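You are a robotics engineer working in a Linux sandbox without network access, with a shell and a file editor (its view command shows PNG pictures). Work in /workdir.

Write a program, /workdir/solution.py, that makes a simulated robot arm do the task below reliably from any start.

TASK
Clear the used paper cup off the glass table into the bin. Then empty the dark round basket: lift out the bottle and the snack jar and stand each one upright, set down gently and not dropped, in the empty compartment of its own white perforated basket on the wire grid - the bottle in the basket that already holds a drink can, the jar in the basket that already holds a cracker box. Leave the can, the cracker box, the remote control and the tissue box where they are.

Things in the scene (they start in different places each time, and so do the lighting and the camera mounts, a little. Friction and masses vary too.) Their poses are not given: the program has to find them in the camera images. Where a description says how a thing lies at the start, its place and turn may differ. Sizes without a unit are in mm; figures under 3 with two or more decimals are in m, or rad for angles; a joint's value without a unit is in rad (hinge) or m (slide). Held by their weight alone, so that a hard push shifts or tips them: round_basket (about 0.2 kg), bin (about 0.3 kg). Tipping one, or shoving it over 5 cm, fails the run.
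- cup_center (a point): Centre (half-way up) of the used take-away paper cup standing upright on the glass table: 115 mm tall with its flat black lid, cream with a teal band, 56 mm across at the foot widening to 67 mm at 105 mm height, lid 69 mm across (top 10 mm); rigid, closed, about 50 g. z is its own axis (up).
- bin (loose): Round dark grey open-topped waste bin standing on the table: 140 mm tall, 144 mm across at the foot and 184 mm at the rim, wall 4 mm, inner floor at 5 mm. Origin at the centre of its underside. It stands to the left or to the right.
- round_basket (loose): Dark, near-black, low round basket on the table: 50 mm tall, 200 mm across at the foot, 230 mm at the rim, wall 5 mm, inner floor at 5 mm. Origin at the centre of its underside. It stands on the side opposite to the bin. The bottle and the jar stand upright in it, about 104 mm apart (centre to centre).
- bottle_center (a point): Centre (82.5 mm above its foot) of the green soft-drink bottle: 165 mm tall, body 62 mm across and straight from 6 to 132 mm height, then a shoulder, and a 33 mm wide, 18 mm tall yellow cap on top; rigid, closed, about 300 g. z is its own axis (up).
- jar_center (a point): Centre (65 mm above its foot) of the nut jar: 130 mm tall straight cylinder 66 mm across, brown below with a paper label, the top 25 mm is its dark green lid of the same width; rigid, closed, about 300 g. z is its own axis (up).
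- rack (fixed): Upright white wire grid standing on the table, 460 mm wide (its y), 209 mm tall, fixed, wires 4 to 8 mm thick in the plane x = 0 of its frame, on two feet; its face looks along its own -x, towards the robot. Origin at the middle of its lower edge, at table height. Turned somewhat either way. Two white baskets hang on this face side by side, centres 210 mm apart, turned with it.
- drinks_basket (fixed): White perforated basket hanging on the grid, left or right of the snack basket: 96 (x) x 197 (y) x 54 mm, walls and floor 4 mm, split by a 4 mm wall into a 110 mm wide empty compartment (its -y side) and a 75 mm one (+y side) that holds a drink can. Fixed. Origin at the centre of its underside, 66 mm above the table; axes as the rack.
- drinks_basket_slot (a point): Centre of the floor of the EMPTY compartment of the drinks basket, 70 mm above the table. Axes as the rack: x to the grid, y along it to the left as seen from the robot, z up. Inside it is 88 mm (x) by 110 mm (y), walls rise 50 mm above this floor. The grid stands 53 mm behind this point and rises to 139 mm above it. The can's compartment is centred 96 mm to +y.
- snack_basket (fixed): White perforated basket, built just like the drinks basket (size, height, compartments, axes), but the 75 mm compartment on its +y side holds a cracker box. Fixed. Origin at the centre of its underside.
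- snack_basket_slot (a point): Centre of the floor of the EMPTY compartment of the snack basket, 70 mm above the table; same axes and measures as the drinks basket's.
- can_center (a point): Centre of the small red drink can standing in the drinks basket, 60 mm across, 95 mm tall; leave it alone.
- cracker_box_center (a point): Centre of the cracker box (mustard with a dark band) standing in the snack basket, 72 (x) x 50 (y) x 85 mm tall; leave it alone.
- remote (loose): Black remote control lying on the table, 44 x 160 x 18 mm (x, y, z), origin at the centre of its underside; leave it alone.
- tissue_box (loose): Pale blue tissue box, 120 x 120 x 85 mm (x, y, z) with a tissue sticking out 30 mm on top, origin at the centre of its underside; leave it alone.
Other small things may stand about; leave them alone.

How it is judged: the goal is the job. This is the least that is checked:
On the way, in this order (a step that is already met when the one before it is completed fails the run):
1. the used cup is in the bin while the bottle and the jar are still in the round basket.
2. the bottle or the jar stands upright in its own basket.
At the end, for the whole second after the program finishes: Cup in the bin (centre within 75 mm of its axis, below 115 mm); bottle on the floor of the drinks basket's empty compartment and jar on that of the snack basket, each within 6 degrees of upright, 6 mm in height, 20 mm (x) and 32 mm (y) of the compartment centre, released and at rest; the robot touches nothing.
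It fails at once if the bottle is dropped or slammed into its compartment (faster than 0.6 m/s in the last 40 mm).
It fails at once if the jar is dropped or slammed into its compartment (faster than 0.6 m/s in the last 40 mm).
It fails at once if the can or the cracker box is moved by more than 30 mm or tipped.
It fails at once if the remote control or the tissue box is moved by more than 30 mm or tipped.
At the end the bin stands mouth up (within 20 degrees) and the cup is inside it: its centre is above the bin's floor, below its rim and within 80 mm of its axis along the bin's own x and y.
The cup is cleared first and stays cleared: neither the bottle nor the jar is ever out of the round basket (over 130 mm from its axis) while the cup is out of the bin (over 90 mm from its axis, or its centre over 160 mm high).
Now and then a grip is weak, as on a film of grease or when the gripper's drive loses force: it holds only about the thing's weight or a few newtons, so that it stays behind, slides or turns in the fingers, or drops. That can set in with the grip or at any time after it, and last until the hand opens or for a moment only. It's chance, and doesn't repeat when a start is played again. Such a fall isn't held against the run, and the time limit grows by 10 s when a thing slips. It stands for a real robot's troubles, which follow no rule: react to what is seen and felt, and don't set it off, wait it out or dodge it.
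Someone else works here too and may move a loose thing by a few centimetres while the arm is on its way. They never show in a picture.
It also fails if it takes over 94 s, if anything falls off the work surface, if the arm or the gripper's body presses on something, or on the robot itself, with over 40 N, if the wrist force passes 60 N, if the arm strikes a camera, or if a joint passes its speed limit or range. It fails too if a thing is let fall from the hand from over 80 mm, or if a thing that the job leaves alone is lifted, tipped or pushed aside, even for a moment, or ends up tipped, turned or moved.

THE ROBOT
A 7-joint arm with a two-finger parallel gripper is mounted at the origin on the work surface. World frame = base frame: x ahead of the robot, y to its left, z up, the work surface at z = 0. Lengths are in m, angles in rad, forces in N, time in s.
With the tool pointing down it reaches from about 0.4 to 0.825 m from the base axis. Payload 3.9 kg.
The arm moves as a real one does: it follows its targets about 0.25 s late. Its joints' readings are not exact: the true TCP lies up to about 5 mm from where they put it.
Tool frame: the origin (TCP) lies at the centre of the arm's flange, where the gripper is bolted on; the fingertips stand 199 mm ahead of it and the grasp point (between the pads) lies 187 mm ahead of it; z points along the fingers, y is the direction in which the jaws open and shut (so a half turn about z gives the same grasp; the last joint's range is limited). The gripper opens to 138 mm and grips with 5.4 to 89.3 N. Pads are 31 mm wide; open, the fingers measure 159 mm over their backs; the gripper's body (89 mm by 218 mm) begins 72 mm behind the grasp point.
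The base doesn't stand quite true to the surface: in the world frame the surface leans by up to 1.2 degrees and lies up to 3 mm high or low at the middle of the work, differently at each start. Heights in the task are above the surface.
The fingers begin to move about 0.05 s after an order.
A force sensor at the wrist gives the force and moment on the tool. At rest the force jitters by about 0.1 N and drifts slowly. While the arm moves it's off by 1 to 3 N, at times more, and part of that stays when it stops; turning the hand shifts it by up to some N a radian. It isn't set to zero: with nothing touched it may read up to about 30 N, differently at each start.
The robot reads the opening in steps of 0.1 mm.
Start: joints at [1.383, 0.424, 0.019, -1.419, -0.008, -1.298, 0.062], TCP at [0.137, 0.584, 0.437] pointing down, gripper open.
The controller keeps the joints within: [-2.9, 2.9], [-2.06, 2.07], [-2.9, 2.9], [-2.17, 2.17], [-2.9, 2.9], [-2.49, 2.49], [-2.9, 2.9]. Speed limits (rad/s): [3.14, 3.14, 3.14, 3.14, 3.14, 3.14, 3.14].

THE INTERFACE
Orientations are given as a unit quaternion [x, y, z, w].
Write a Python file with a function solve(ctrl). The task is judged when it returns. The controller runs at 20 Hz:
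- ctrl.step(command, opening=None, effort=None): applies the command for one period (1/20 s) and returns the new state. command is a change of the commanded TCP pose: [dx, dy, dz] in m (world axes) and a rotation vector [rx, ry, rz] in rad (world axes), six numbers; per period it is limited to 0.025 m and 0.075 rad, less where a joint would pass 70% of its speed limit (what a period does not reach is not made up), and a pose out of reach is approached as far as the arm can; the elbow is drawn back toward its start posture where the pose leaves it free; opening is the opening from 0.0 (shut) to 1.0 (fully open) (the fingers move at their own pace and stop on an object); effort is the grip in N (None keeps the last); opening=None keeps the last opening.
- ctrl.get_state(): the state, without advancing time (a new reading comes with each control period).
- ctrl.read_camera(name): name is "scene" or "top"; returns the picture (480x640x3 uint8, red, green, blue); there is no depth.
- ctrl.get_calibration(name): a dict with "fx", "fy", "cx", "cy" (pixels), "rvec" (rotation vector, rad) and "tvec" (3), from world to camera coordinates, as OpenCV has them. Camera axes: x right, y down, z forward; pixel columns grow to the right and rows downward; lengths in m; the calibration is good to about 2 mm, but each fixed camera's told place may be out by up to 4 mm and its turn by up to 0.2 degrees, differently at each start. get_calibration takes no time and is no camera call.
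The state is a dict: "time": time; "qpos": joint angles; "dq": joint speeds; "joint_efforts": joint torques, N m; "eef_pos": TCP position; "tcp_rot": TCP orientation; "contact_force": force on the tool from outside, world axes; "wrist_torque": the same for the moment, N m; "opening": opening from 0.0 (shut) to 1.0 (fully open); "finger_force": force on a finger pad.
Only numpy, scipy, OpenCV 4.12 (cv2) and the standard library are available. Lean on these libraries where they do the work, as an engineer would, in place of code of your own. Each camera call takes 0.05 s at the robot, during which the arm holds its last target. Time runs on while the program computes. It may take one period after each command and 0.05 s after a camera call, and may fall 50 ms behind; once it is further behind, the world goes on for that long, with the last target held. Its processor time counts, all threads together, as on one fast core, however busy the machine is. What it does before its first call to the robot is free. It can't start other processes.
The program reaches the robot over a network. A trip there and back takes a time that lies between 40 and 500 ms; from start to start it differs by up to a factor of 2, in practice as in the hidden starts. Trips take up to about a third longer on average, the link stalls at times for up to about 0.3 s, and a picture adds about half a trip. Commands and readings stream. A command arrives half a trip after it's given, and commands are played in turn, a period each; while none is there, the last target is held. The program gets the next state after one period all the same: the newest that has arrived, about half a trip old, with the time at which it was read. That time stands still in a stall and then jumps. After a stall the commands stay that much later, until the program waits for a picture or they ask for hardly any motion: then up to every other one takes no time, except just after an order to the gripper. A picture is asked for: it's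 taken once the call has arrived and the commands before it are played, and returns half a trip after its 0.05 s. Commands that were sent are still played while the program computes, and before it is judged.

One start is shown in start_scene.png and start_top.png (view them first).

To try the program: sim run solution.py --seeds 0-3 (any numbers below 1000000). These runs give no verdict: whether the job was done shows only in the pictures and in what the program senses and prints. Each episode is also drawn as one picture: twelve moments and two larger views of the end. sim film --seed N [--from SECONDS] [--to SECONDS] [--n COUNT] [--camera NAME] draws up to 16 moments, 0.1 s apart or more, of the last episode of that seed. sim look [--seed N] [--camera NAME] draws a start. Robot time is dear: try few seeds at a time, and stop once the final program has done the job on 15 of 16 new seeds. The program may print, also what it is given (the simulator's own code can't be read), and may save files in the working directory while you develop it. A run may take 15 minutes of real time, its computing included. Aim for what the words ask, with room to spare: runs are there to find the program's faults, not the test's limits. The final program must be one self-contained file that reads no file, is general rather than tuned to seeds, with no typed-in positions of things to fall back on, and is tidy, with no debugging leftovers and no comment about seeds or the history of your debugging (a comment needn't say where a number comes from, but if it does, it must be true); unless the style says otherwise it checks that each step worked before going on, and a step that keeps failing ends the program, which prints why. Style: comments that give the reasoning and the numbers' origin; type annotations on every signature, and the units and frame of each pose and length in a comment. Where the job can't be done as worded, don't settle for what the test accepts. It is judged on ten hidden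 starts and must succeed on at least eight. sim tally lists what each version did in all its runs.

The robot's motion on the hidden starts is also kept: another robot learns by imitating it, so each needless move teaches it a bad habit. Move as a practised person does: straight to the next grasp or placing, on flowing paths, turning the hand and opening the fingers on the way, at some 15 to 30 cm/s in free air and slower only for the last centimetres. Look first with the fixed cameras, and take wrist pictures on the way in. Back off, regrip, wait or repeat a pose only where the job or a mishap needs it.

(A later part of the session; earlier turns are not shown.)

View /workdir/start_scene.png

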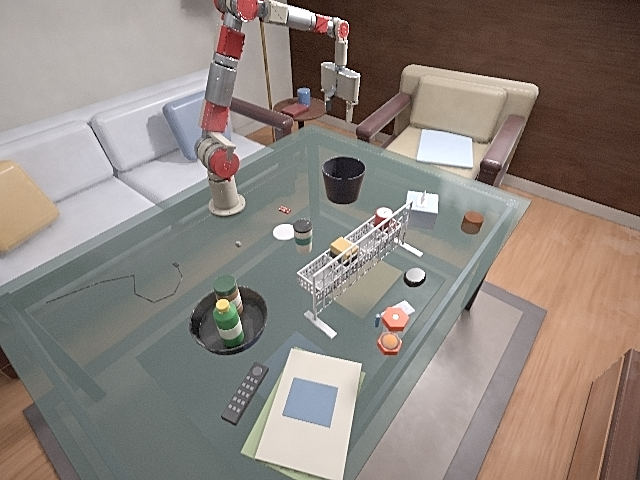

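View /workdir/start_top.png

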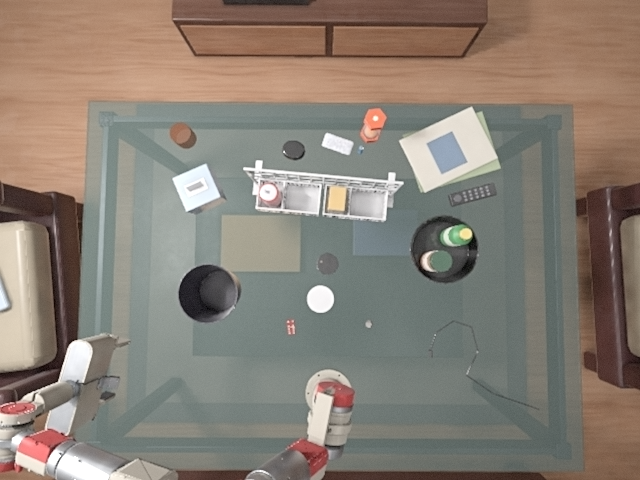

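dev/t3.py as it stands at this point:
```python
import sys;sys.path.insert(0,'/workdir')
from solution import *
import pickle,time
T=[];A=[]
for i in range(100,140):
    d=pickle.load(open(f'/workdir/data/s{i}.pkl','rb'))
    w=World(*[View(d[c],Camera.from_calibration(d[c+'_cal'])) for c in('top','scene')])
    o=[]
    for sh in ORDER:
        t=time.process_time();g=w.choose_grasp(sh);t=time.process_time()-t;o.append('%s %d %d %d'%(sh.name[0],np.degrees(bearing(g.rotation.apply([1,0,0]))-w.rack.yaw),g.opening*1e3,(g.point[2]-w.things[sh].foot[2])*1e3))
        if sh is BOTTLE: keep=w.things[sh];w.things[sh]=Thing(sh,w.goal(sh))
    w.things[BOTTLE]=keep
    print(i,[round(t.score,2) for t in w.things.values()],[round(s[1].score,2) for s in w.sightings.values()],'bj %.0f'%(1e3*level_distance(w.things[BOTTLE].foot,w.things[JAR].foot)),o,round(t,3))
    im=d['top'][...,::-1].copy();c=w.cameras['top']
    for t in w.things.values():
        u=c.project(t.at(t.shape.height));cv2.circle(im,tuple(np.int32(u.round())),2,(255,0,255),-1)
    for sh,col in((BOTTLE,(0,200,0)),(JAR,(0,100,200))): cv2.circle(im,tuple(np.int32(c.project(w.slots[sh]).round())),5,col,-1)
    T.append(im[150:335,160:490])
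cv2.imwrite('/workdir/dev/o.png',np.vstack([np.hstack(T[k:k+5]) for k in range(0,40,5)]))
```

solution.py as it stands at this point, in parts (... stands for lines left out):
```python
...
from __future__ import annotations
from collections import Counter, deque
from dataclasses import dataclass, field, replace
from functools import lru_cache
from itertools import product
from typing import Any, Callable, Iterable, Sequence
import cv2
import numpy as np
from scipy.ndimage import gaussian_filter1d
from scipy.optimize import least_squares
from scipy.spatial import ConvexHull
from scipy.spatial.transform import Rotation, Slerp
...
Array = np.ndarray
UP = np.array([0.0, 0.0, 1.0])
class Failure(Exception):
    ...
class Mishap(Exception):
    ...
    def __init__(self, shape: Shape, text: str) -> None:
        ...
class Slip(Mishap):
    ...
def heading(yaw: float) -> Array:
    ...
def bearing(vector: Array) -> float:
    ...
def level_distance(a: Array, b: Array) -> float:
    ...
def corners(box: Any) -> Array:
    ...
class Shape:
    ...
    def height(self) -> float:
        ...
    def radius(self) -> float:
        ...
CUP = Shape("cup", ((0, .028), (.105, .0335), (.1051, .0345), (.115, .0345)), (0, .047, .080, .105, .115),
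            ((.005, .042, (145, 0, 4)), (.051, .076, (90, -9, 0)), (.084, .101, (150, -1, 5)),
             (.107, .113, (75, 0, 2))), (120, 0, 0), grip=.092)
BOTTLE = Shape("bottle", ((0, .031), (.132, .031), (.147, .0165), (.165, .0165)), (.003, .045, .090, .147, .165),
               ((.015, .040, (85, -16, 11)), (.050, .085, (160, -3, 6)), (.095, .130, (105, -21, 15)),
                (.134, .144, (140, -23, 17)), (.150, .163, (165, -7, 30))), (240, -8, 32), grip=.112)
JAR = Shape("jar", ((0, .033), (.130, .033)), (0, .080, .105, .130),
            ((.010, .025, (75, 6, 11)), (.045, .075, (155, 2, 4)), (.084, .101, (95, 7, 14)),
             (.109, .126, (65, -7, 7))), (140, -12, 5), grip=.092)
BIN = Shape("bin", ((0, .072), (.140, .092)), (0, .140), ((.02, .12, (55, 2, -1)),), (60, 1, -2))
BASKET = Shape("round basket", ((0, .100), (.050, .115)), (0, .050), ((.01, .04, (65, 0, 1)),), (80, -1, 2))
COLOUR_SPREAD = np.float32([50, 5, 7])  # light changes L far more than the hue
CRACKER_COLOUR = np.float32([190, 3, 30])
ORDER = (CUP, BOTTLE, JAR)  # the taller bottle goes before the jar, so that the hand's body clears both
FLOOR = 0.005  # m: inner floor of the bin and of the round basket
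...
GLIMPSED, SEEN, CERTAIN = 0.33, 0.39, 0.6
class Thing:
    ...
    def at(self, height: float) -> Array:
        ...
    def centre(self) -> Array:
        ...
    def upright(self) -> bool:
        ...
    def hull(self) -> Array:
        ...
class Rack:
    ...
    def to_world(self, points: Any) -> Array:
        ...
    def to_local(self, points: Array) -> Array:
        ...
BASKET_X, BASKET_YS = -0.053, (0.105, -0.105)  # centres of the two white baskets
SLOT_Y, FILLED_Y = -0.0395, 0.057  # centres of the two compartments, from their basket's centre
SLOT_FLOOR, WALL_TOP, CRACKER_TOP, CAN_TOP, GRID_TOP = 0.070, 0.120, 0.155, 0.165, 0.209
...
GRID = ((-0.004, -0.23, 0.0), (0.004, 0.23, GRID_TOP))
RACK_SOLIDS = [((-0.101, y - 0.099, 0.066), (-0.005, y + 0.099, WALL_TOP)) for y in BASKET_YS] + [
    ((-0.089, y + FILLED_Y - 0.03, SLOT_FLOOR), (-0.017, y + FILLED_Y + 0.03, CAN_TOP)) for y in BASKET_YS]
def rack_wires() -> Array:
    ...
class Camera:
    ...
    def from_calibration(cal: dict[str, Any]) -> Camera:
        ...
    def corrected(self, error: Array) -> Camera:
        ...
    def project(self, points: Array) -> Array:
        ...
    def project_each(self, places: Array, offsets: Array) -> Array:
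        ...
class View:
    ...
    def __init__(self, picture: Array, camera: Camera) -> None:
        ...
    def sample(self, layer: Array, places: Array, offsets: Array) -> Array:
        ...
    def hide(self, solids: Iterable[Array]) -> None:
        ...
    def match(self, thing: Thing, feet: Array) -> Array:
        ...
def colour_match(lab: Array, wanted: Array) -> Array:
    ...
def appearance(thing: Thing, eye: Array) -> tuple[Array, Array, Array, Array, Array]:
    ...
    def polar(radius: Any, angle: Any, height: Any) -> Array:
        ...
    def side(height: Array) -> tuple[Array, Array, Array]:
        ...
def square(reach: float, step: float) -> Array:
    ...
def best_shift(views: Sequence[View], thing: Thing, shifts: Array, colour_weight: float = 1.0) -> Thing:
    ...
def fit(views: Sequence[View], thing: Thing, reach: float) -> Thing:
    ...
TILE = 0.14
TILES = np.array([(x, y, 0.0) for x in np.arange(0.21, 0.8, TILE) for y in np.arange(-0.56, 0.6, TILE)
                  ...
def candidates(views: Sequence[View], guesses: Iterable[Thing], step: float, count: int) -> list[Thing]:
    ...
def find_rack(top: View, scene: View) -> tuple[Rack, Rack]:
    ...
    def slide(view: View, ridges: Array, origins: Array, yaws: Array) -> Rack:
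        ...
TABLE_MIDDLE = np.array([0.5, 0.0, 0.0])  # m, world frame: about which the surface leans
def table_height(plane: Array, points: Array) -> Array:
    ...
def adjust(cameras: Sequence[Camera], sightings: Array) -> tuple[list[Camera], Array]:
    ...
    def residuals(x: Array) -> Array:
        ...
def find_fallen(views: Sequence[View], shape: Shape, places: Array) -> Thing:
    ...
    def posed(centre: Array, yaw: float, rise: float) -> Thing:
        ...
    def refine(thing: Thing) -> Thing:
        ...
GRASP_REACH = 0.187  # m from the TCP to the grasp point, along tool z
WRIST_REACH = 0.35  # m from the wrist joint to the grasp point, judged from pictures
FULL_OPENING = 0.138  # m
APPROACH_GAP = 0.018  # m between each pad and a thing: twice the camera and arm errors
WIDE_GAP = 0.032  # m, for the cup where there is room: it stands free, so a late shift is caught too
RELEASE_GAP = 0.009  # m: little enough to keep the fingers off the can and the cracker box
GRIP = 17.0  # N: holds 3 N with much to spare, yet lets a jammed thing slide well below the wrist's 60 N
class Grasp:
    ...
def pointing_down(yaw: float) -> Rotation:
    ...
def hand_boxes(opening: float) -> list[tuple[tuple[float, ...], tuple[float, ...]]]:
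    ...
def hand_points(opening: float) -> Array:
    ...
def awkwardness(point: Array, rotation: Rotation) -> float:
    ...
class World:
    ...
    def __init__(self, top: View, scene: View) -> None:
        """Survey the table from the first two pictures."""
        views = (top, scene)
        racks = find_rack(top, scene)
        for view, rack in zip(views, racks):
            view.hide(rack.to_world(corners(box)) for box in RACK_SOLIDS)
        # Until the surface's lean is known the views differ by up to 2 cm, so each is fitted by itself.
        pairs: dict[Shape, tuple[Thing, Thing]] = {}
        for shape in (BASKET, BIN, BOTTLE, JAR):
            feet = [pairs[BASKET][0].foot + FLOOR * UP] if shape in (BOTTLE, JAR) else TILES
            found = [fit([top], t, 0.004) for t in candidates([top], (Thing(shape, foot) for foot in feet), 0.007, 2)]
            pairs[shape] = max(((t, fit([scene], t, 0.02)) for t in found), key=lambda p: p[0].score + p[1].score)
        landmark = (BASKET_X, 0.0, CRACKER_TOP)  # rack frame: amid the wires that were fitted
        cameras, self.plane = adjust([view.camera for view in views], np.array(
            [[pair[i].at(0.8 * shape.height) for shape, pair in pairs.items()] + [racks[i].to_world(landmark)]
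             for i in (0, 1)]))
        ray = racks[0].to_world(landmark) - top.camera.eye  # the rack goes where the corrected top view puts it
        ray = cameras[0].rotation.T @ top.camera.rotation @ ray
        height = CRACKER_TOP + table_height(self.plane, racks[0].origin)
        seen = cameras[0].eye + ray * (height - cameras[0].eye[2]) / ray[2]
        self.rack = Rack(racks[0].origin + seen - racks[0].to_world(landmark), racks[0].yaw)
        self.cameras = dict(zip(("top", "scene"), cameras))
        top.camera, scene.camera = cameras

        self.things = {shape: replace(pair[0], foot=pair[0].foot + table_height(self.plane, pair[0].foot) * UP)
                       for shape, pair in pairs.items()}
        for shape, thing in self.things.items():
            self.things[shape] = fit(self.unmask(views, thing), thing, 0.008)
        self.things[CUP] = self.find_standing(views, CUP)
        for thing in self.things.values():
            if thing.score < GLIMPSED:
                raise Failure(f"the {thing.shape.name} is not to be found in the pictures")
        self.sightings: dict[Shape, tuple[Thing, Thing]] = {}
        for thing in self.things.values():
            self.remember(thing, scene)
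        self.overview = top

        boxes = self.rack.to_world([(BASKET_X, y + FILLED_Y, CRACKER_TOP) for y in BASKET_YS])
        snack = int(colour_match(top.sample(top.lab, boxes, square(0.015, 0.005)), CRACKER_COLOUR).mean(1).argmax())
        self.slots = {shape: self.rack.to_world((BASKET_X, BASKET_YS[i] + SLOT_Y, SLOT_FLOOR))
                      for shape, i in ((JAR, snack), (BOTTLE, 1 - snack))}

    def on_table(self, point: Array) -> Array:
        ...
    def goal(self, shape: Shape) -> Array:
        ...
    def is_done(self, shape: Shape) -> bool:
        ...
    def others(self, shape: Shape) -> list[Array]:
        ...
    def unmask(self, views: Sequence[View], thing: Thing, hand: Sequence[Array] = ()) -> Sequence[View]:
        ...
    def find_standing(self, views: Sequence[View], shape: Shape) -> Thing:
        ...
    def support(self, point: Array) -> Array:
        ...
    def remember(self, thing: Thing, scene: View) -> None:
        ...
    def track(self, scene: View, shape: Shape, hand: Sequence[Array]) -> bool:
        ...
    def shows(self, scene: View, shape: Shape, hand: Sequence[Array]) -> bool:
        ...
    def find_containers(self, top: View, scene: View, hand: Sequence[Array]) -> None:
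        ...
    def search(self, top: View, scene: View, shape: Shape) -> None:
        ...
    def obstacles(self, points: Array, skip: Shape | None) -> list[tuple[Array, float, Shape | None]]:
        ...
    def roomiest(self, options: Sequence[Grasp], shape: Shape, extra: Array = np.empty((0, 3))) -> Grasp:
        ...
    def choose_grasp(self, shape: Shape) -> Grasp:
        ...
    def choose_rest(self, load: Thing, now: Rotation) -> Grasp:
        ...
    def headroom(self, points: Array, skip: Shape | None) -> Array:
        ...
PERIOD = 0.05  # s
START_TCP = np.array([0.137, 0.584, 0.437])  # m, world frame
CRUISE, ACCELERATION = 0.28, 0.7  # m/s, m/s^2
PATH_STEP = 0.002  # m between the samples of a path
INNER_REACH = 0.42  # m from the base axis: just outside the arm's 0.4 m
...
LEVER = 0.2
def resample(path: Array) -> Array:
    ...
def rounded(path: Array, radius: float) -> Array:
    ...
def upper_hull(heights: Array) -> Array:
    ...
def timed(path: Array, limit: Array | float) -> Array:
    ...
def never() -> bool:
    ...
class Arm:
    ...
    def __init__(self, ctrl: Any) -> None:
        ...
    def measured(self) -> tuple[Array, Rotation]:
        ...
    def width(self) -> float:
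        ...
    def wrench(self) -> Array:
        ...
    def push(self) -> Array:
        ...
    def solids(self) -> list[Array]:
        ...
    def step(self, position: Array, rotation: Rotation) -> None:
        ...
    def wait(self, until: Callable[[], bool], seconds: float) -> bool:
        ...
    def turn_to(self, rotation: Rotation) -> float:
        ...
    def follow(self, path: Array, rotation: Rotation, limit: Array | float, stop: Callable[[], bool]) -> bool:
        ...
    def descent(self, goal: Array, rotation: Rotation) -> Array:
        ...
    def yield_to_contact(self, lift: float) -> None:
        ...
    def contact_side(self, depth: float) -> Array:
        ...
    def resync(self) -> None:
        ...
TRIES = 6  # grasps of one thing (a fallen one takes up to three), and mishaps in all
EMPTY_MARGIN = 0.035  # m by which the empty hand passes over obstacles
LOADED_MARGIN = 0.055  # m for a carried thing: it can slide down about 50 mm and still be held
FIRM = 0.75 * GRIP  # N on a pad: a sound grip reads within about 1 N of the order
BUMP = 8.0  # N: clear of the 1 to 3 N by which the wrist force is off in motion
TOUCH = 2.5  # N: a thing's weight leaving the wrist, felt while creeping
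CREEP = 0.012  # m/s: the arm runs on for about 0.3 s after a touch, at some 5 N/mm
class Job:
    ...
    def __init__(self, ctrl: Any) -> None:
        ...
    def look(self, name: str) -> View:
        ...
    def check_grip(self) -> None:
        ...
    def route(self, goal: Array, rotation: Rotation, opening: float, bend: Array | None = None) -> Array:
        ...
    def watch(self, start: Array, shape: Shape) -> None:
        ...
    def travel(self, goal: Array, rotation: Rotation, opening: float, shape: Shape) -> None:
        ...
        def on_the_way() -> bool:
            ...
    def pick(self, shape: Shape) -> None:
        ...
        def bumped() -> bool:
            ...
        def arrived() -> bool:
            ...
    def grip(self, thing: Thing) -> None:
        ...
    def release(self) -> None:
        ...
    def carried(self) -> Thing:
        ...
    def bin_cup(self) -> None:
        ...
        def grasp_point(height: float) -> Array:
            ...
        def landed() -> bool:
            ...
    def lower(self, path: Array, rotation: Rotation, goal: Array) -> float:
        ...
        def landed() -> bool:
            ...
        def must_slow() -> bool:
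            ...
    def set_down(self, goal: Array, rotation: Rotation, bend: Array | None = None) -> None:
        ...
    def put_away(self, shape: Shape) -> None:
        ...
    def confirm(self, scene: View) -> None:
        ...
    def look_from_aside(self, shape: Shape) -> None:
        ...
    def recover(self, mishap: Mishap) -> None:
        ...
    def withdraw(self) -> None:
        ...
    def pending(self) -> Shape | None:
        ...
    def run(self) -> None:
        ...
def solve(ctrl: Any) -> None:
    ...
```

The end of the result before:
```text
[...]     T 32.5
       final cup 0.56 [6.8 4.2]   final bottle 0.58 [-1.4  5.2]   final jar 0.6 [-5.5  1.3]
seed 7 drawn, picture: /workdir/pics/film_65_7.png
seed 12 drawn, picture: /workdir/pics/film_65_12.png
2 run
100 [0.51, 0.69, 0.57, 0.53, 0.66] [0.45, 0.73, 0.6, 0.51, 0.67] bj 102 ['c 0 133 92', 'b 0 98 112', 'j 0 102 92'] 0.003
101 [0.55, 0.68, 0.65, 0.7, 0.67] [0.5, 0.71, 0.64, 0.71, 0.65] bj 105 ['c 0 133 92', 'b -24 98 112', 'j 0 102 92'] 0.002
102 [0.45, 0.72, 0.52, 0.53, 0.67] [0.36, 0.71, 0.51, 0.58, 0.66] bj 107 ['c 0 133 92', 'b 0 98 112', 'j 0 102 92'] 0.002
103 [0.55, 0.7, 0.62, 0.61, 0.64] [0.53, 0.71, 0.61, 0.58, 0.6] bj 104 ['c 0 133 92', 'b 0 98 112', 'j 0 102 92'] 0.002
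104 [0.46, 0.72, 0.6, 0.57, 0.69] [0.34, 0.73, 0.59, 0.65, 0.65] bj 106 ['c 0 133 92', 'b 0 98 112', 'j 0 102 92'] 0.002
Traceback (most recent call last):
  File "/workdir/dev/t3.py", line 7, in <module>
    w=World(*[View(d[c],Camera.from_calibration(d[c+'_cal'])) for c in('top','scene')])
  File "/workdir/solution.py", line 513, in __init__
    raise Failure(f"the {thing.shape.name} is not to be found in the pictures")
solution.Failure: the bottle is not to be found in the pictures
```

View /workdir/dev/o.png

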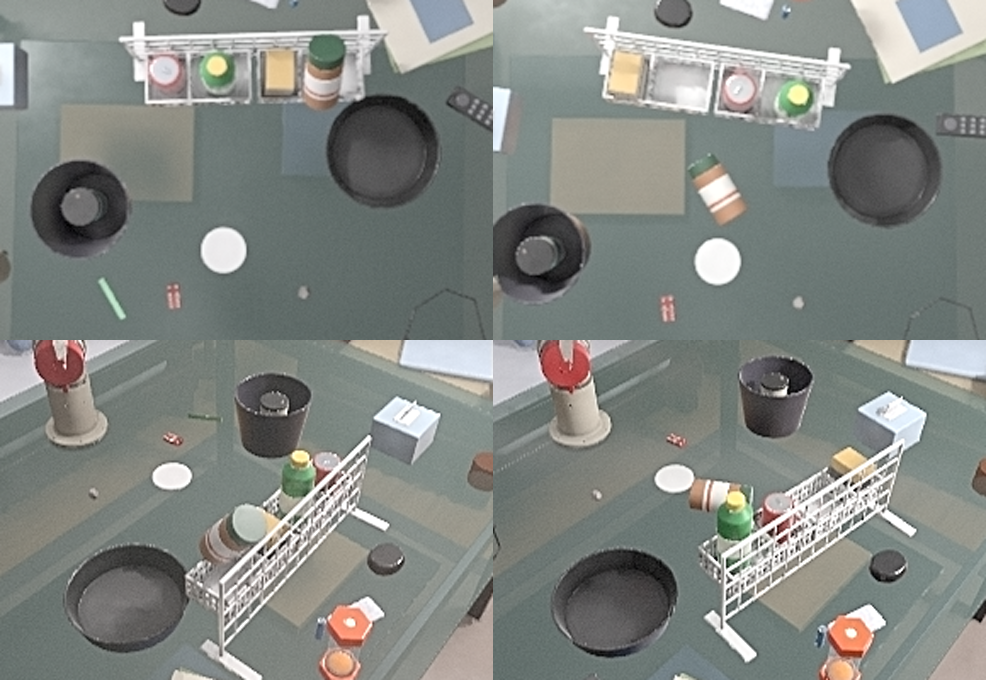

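```bash
cd /workdir; sed 's/if thing.score < GLIMPSED:/if False:/' solution.py > dev/solx.py; sed -i 's/from solution import/from solx import/' dev/t3.py; sed -i 's/^    for sh in ORDER:$/    for sh in ORDER if min(t.score for t in w.things.values())>.33 else ():/; s/^    w.things\[BOTTLE\]=keep/    if o: w.things[BOTTLE]=keep/' dev/t3.py; python3 dev/t3.py
```

View /workdir/dev/o.png

```text
100 [0.51, 0.69, 0.57, 0.53, 0.66] [0.45, 0.73, 0.6, 0.51, 0.67] bj 102 ['c 0 133 92', 'b 0 98 112', 'j 0 102 92'] 0.003
101 [0.55, 0.68, 0.65, 0.7, 0.67] [0.5, 0.71, 0.64, 0.71, 0.65] bj 105 ['c 0 133 92', 'b -24 98 112', 'j 0 102 92'] 0.003
102 [0.45, 0.72, 0.52, 0.53, 0.67] [0.36, 0.71, 0.51, 0.58, 0.66] bj 107 ['c 0 133 92', 'b 0 98 112', 'j 0 102 92'] 0.003
103 [0.55, 0.7, 0.62, 0.61, 0.64] [0.53, 0.71, 0.61, 0.58, 0.6] bj 104 ['c 0 133 92', 'b 0 98 112', 'j 0 102 92'] 0.003
104 [0.46, 0.72, 0.6, 0.57, 0.69] [0.34, 0.73, 0.59, 0.65, 0.65] bj 106 ['c 0 133 92', 'b 0 98 112', 'j 0 102 92'] 0.003
Traceback (most recent call last):
  File "/workdir/dev/t3.py", line 13, in <module>
    print(i,[round(t.score,2) for t in w.things.values()],[round(s[1].score,2) for s in w.sightings.values()],'bj %.0f'%(1e3*level_distance(w.things[BOTTLE].foot,w.things[JAR].foot)),o,round(t,3))
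                                                                                                                                                                                         ~~~~~^^^^^
TypeError: type Thing doesn't define __round__ method
```

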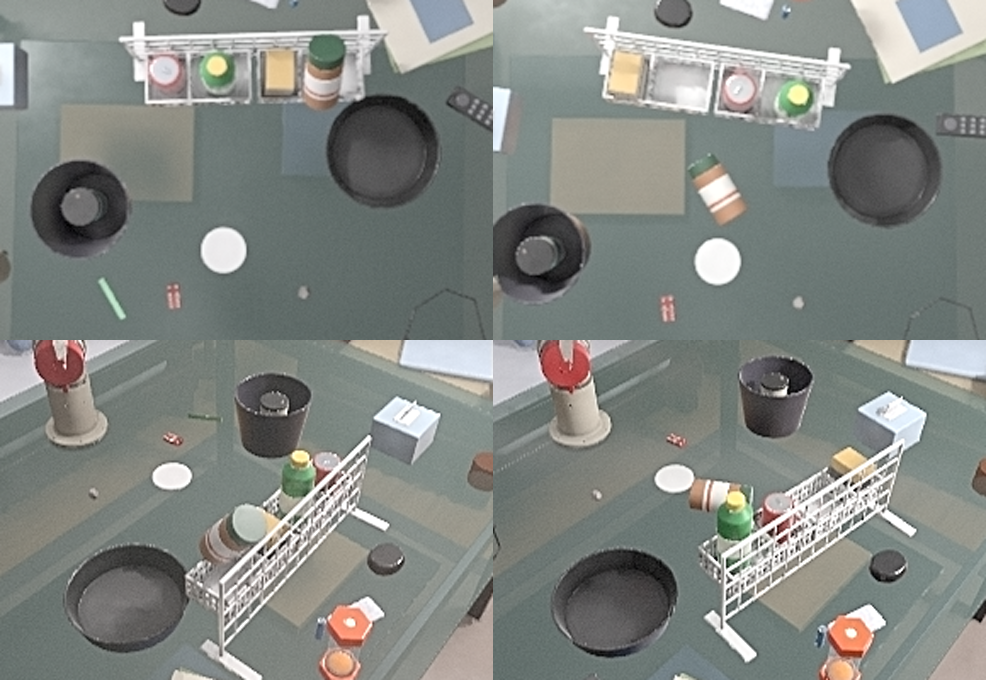

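```bash
cd /workdir; sed -i 's/,o,round(t,3))/,o)/' dev/t3.py; python3 dev/t3.py
```

View /workdir/dev/o.png

```text
100 [0.51, 0.69, 0.57, 0.53, 0.66] [0.45, 0.73, 0.6, 0.51, 0.67] bj 102 ['c 0 133 92', 'b 0 98 112', 'j 0 102 92']
101 [0.55, 0.68, 0.65, 0.7, 0.67] [0.5, 0.71, 0.64, 0.71, 0.65] bj 105 ['c 0 133 92', 'b -24 98 112', 'j 0 102 92']
102 [0.45, 0.72, 0.52, 0.53, 0.67] [0.36, 0.71, 0.51, 0.58, 0.66] bj 107 ['c 0 133 92', 'b 0 98 112', 'j 0 102 92']
103 [0.55, 0.7, 0.62, 0.61, 0.64] [0.53, 0.71, 0.61, 0.58, 0.6] bj 104 ['c 0 133 92', 'b 0 98 112', 'j 0 102 92']
104 [0.46, 0.72, 0.6, 0.57, 0.69] [0.34, 0.73, 0.59, 0.65, 0.65] bj 106 ['c 0 133 92', 'b 0 98 112', 'j 0 102 92']
105 [0.36, 0.63, 0.13, 0.22, 0.62] [0.27, 0.67, 0.12, 0.23, 0.62] bj 156 []
106 [0.55, 0.66, 0.66, 0.71, 0.62] [0.53, 0.69, 0.65, 0.69, 0.6] bj 103 ['c 0 133 92', 'b -36 98 112', 'j 0 102 92']
107 [0.49, 0.73, 0.61, 0.4, 0.71] [0.35, 0.74, 0.56, 0.25, 0.69] bj 108 ['c 0 133 92', 'b -6 98 112', 'j 0 102 92']
108 [0.48, 0.72, 0.63, 0.62, 0.64] [0.38, 0.73, 0.63, 0.67, 0.68] bj 108 ['c 0 133 92', 'b 12 98 112', 'j 0 102 92']
109 [0.56, 0.69, 0.59, 0.7, 0.68] [0.52, 0.72, 0.59, 0.71, 0.7] bj 104 ['c 0 133 92', 'b 18 98 112', 'j 0 102 92']
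110 [0.54, 0.66, 0.63, 0.69, 0.61] [0.46, 0.65, 0.64, 0.66, 0.52] bj 105 ['c 0 133 92', 'b -36 98 112', 'j 0 102 92']
111 [0.5, 0.67, 0.55, 0.61, 0.65] [0.42, 0.69, 0.45, 0.55, 0.63] bj 104 ['c 0 133 92', 'b -29 98 112', 'j 0 102 92']
112 [0.41, 0.65, 0.11, 0.22, 0.61] [0.39, 0.73, 0.09, 0.24, 0.55] bj 121 []
113 [0.56, 0.7, 0.53, 0.65, 0.69] [0.48, 0.7, 0.5, 0.6, 0.69] bj 103 ['c 0 133 92', 'b -18 98 112', 'j 0 102 92']
114 [0.49, 0.71, 0.64, 0.66, 0.63] [0.49, 0.69, 0.63, 0.67, 0.63] bj 105 ['c 0 133 92', 'b -6 98 112', 'j 0 102 92']
115 [0.56, 0.66, 0.55, 0.64, 0.65] [0.49, 0.68, 0.42, 0.56, 0.55] bj 105 ['c 0 133 92', 'b 0 98 112', 'j 0 102 92']
116 [0.54, 0.68, 0.59, 0.6, 0.64] [0.49, 0.72, 0.55, 0.57, 0.66] bj 104 ['c 0 133 92', 'b 0 98 112', 'j 0 102 92']
117 [0.51, 0.74, 0.56, 0.54, 0.66] [0.52, 0.77, 0.51, 0.55, 0.67] bj 106 ['c 0 133 92', 'b 29 98 112', 'j 0 102 92']
118 [0.57, 0.75, 0.61, 0.65, 0.63] [0.56, 0.77, 0.58, 0.65, 0.6] bj 105 ['c 0 133 92', 'b 0 98 112', 'j 0 102 92']
119 [0.46, 0.71, 0.51, 0.58, 0.63] [0.3, 0.72, 0.44, 0.57, 0.62] bj 107 ['c 0 133 92', 'b 0 98 112', 'j 0 102 92']
120 [0.41, 0.69, 0.46, 0.52, 0.69] [0.31, 0.7, 0.33, 0.44, 0.71] bj 105 ['c 0 133 92', 'b -12 98 112', 'j -12 102 92']
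121 [0.44, 0.7, 0.54, 0.58, 0.67] [0.31, 0.72, 0.44, 0.46, 0.63] bj 104 ['c 0 133 92', 'b -29 98 112', 'j 0 102 92']
122 [0.51, 0.71, 0.58, 0.6, 0.64] [0.48, 0.72, 0.63, 0.59, 0.61] bj 106 ['c 0 133 92', 'b 11 98 112', 'j 0 102 92']
123 [0.56, 0.69, 0.65, 0.68, 0.62] [0.5, 0.71, 0.62, 0.67, 0.59] bj 106 ['c 0 133 92', 'b 12 98 112', 'j 0 102 92']
124 [0.55, 0.69, 0.6, 0.71, 0.67] [0.5, 0.76, 0.55, 0.7, 0.68] bj 105 ['c 0 133 92', 'b 0 98 112', 'j 0 102 92']
125 [0.44, 0.71, 0.5, 0.55, 0.64] [0.34, 0.74, 0.5, 0.6, 0.68] bj 103 ['c 0 133 92', 'b 0 98 112', 'j 0 102 92']
126 [0.48, 0.73, 0.58, 0.57, 0.65] [0.43, 0.77, 0.5, 0.54, 0.62] bj 103 ['c 0 133 92', 'b 0 98 112', 'j 0 102 92']
127 [0.52, 0.73, 0.55, 0.64, 0.67] [0.42, 0.74, 0.5, 0.57, 0.67] bj 104 ['c 0 133 92', 'b 0 98 112', 'j 0 102 92']
128 [0.55, 0.73, 0.64, 0.61, 0.56] [0.52, 0.74, 0.63, 0.66, 0.5] bj 103 ['c 0 133 92', 'b 36 98 112', 'j 0 102 92']
129 [0.57, 0.75, 0.59, 0.69, 0.67] [0.55, 0.75, 0.53, 0.67, 0.69] bj 108 ['c 0 133 92', 'b 0 98 112', 'j 0 102 92']
130 [0.59, 0.72, 0.61, 0.65, 0.63] [0.55, 0.69, 0.57, 0.62, 0.6] bj 107 ['c 0 133 92', 'b 29 98 112', 'j 0 102 92']
131 [0.45, 0.7, 0.58, 0.64, 0.62] [0.33, 0.66, 0.55, 0.59, 0.63] bj 103 ['c 0 133 92', 'b 0 98 112', 'j 0 102 92']
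132 [0.52, 0.63, 0.6, 0.7, 0.63] [0.45, 0.69, 0.56, 0.67, 0.67] bj 103 ['c 0 133 92', 'b 0 98 112', 'j 0 102 92']
133 [0.38, 0.68, 0.12, 0.22, 0.67] [0.38, 0.71, 0.11, 0.22, 0.65] bj 77 []
134 [0.58, 0.73, 0.62, 0.61, 0.66] [0.56, 0.75, 0.63, 0.53, 0.69] bj 106 ['c 0 133 92', 'b 0 98 112', 'j 0 102 92']
135 [0.5, 0.72, 0.57, 0.62, 0.66] [0.43, 0.75, 0.54, 0.58, 0.67] bj 104 ['c 0 133 92', 'b 0 98 112', 'j 0 102 92']
136 [0.33, 0.58, 0.13, 0.23, 0.62] [0.28, 0.59, 0.11, 0.24, 0.62] bj 155 []
137 [0.55, 0.71, 0.55, 0.52, 0.59] [0.54, 0.71, 0.5, 0.35, 0.62] bj 102 ['c 0 133 92', 'b -6 98 112', 'j 0 102 92']
138 [0.5, 0.64, 0.5, 0.54, 0.6] [0.36, 0.6, 0.42, 0.43, 0.5] bj 105 ['c 0 133 92', 'b 0 98 112', 'j 0 102 92']
139 [0.46, 0.7, 0.58, 0.54, 0.66] [0.3, 0.72, 0.59, 0.47, 0.68] bj 106 ['c 0 105 92', 'b 0 98 112', 'j 0 102 92']
```

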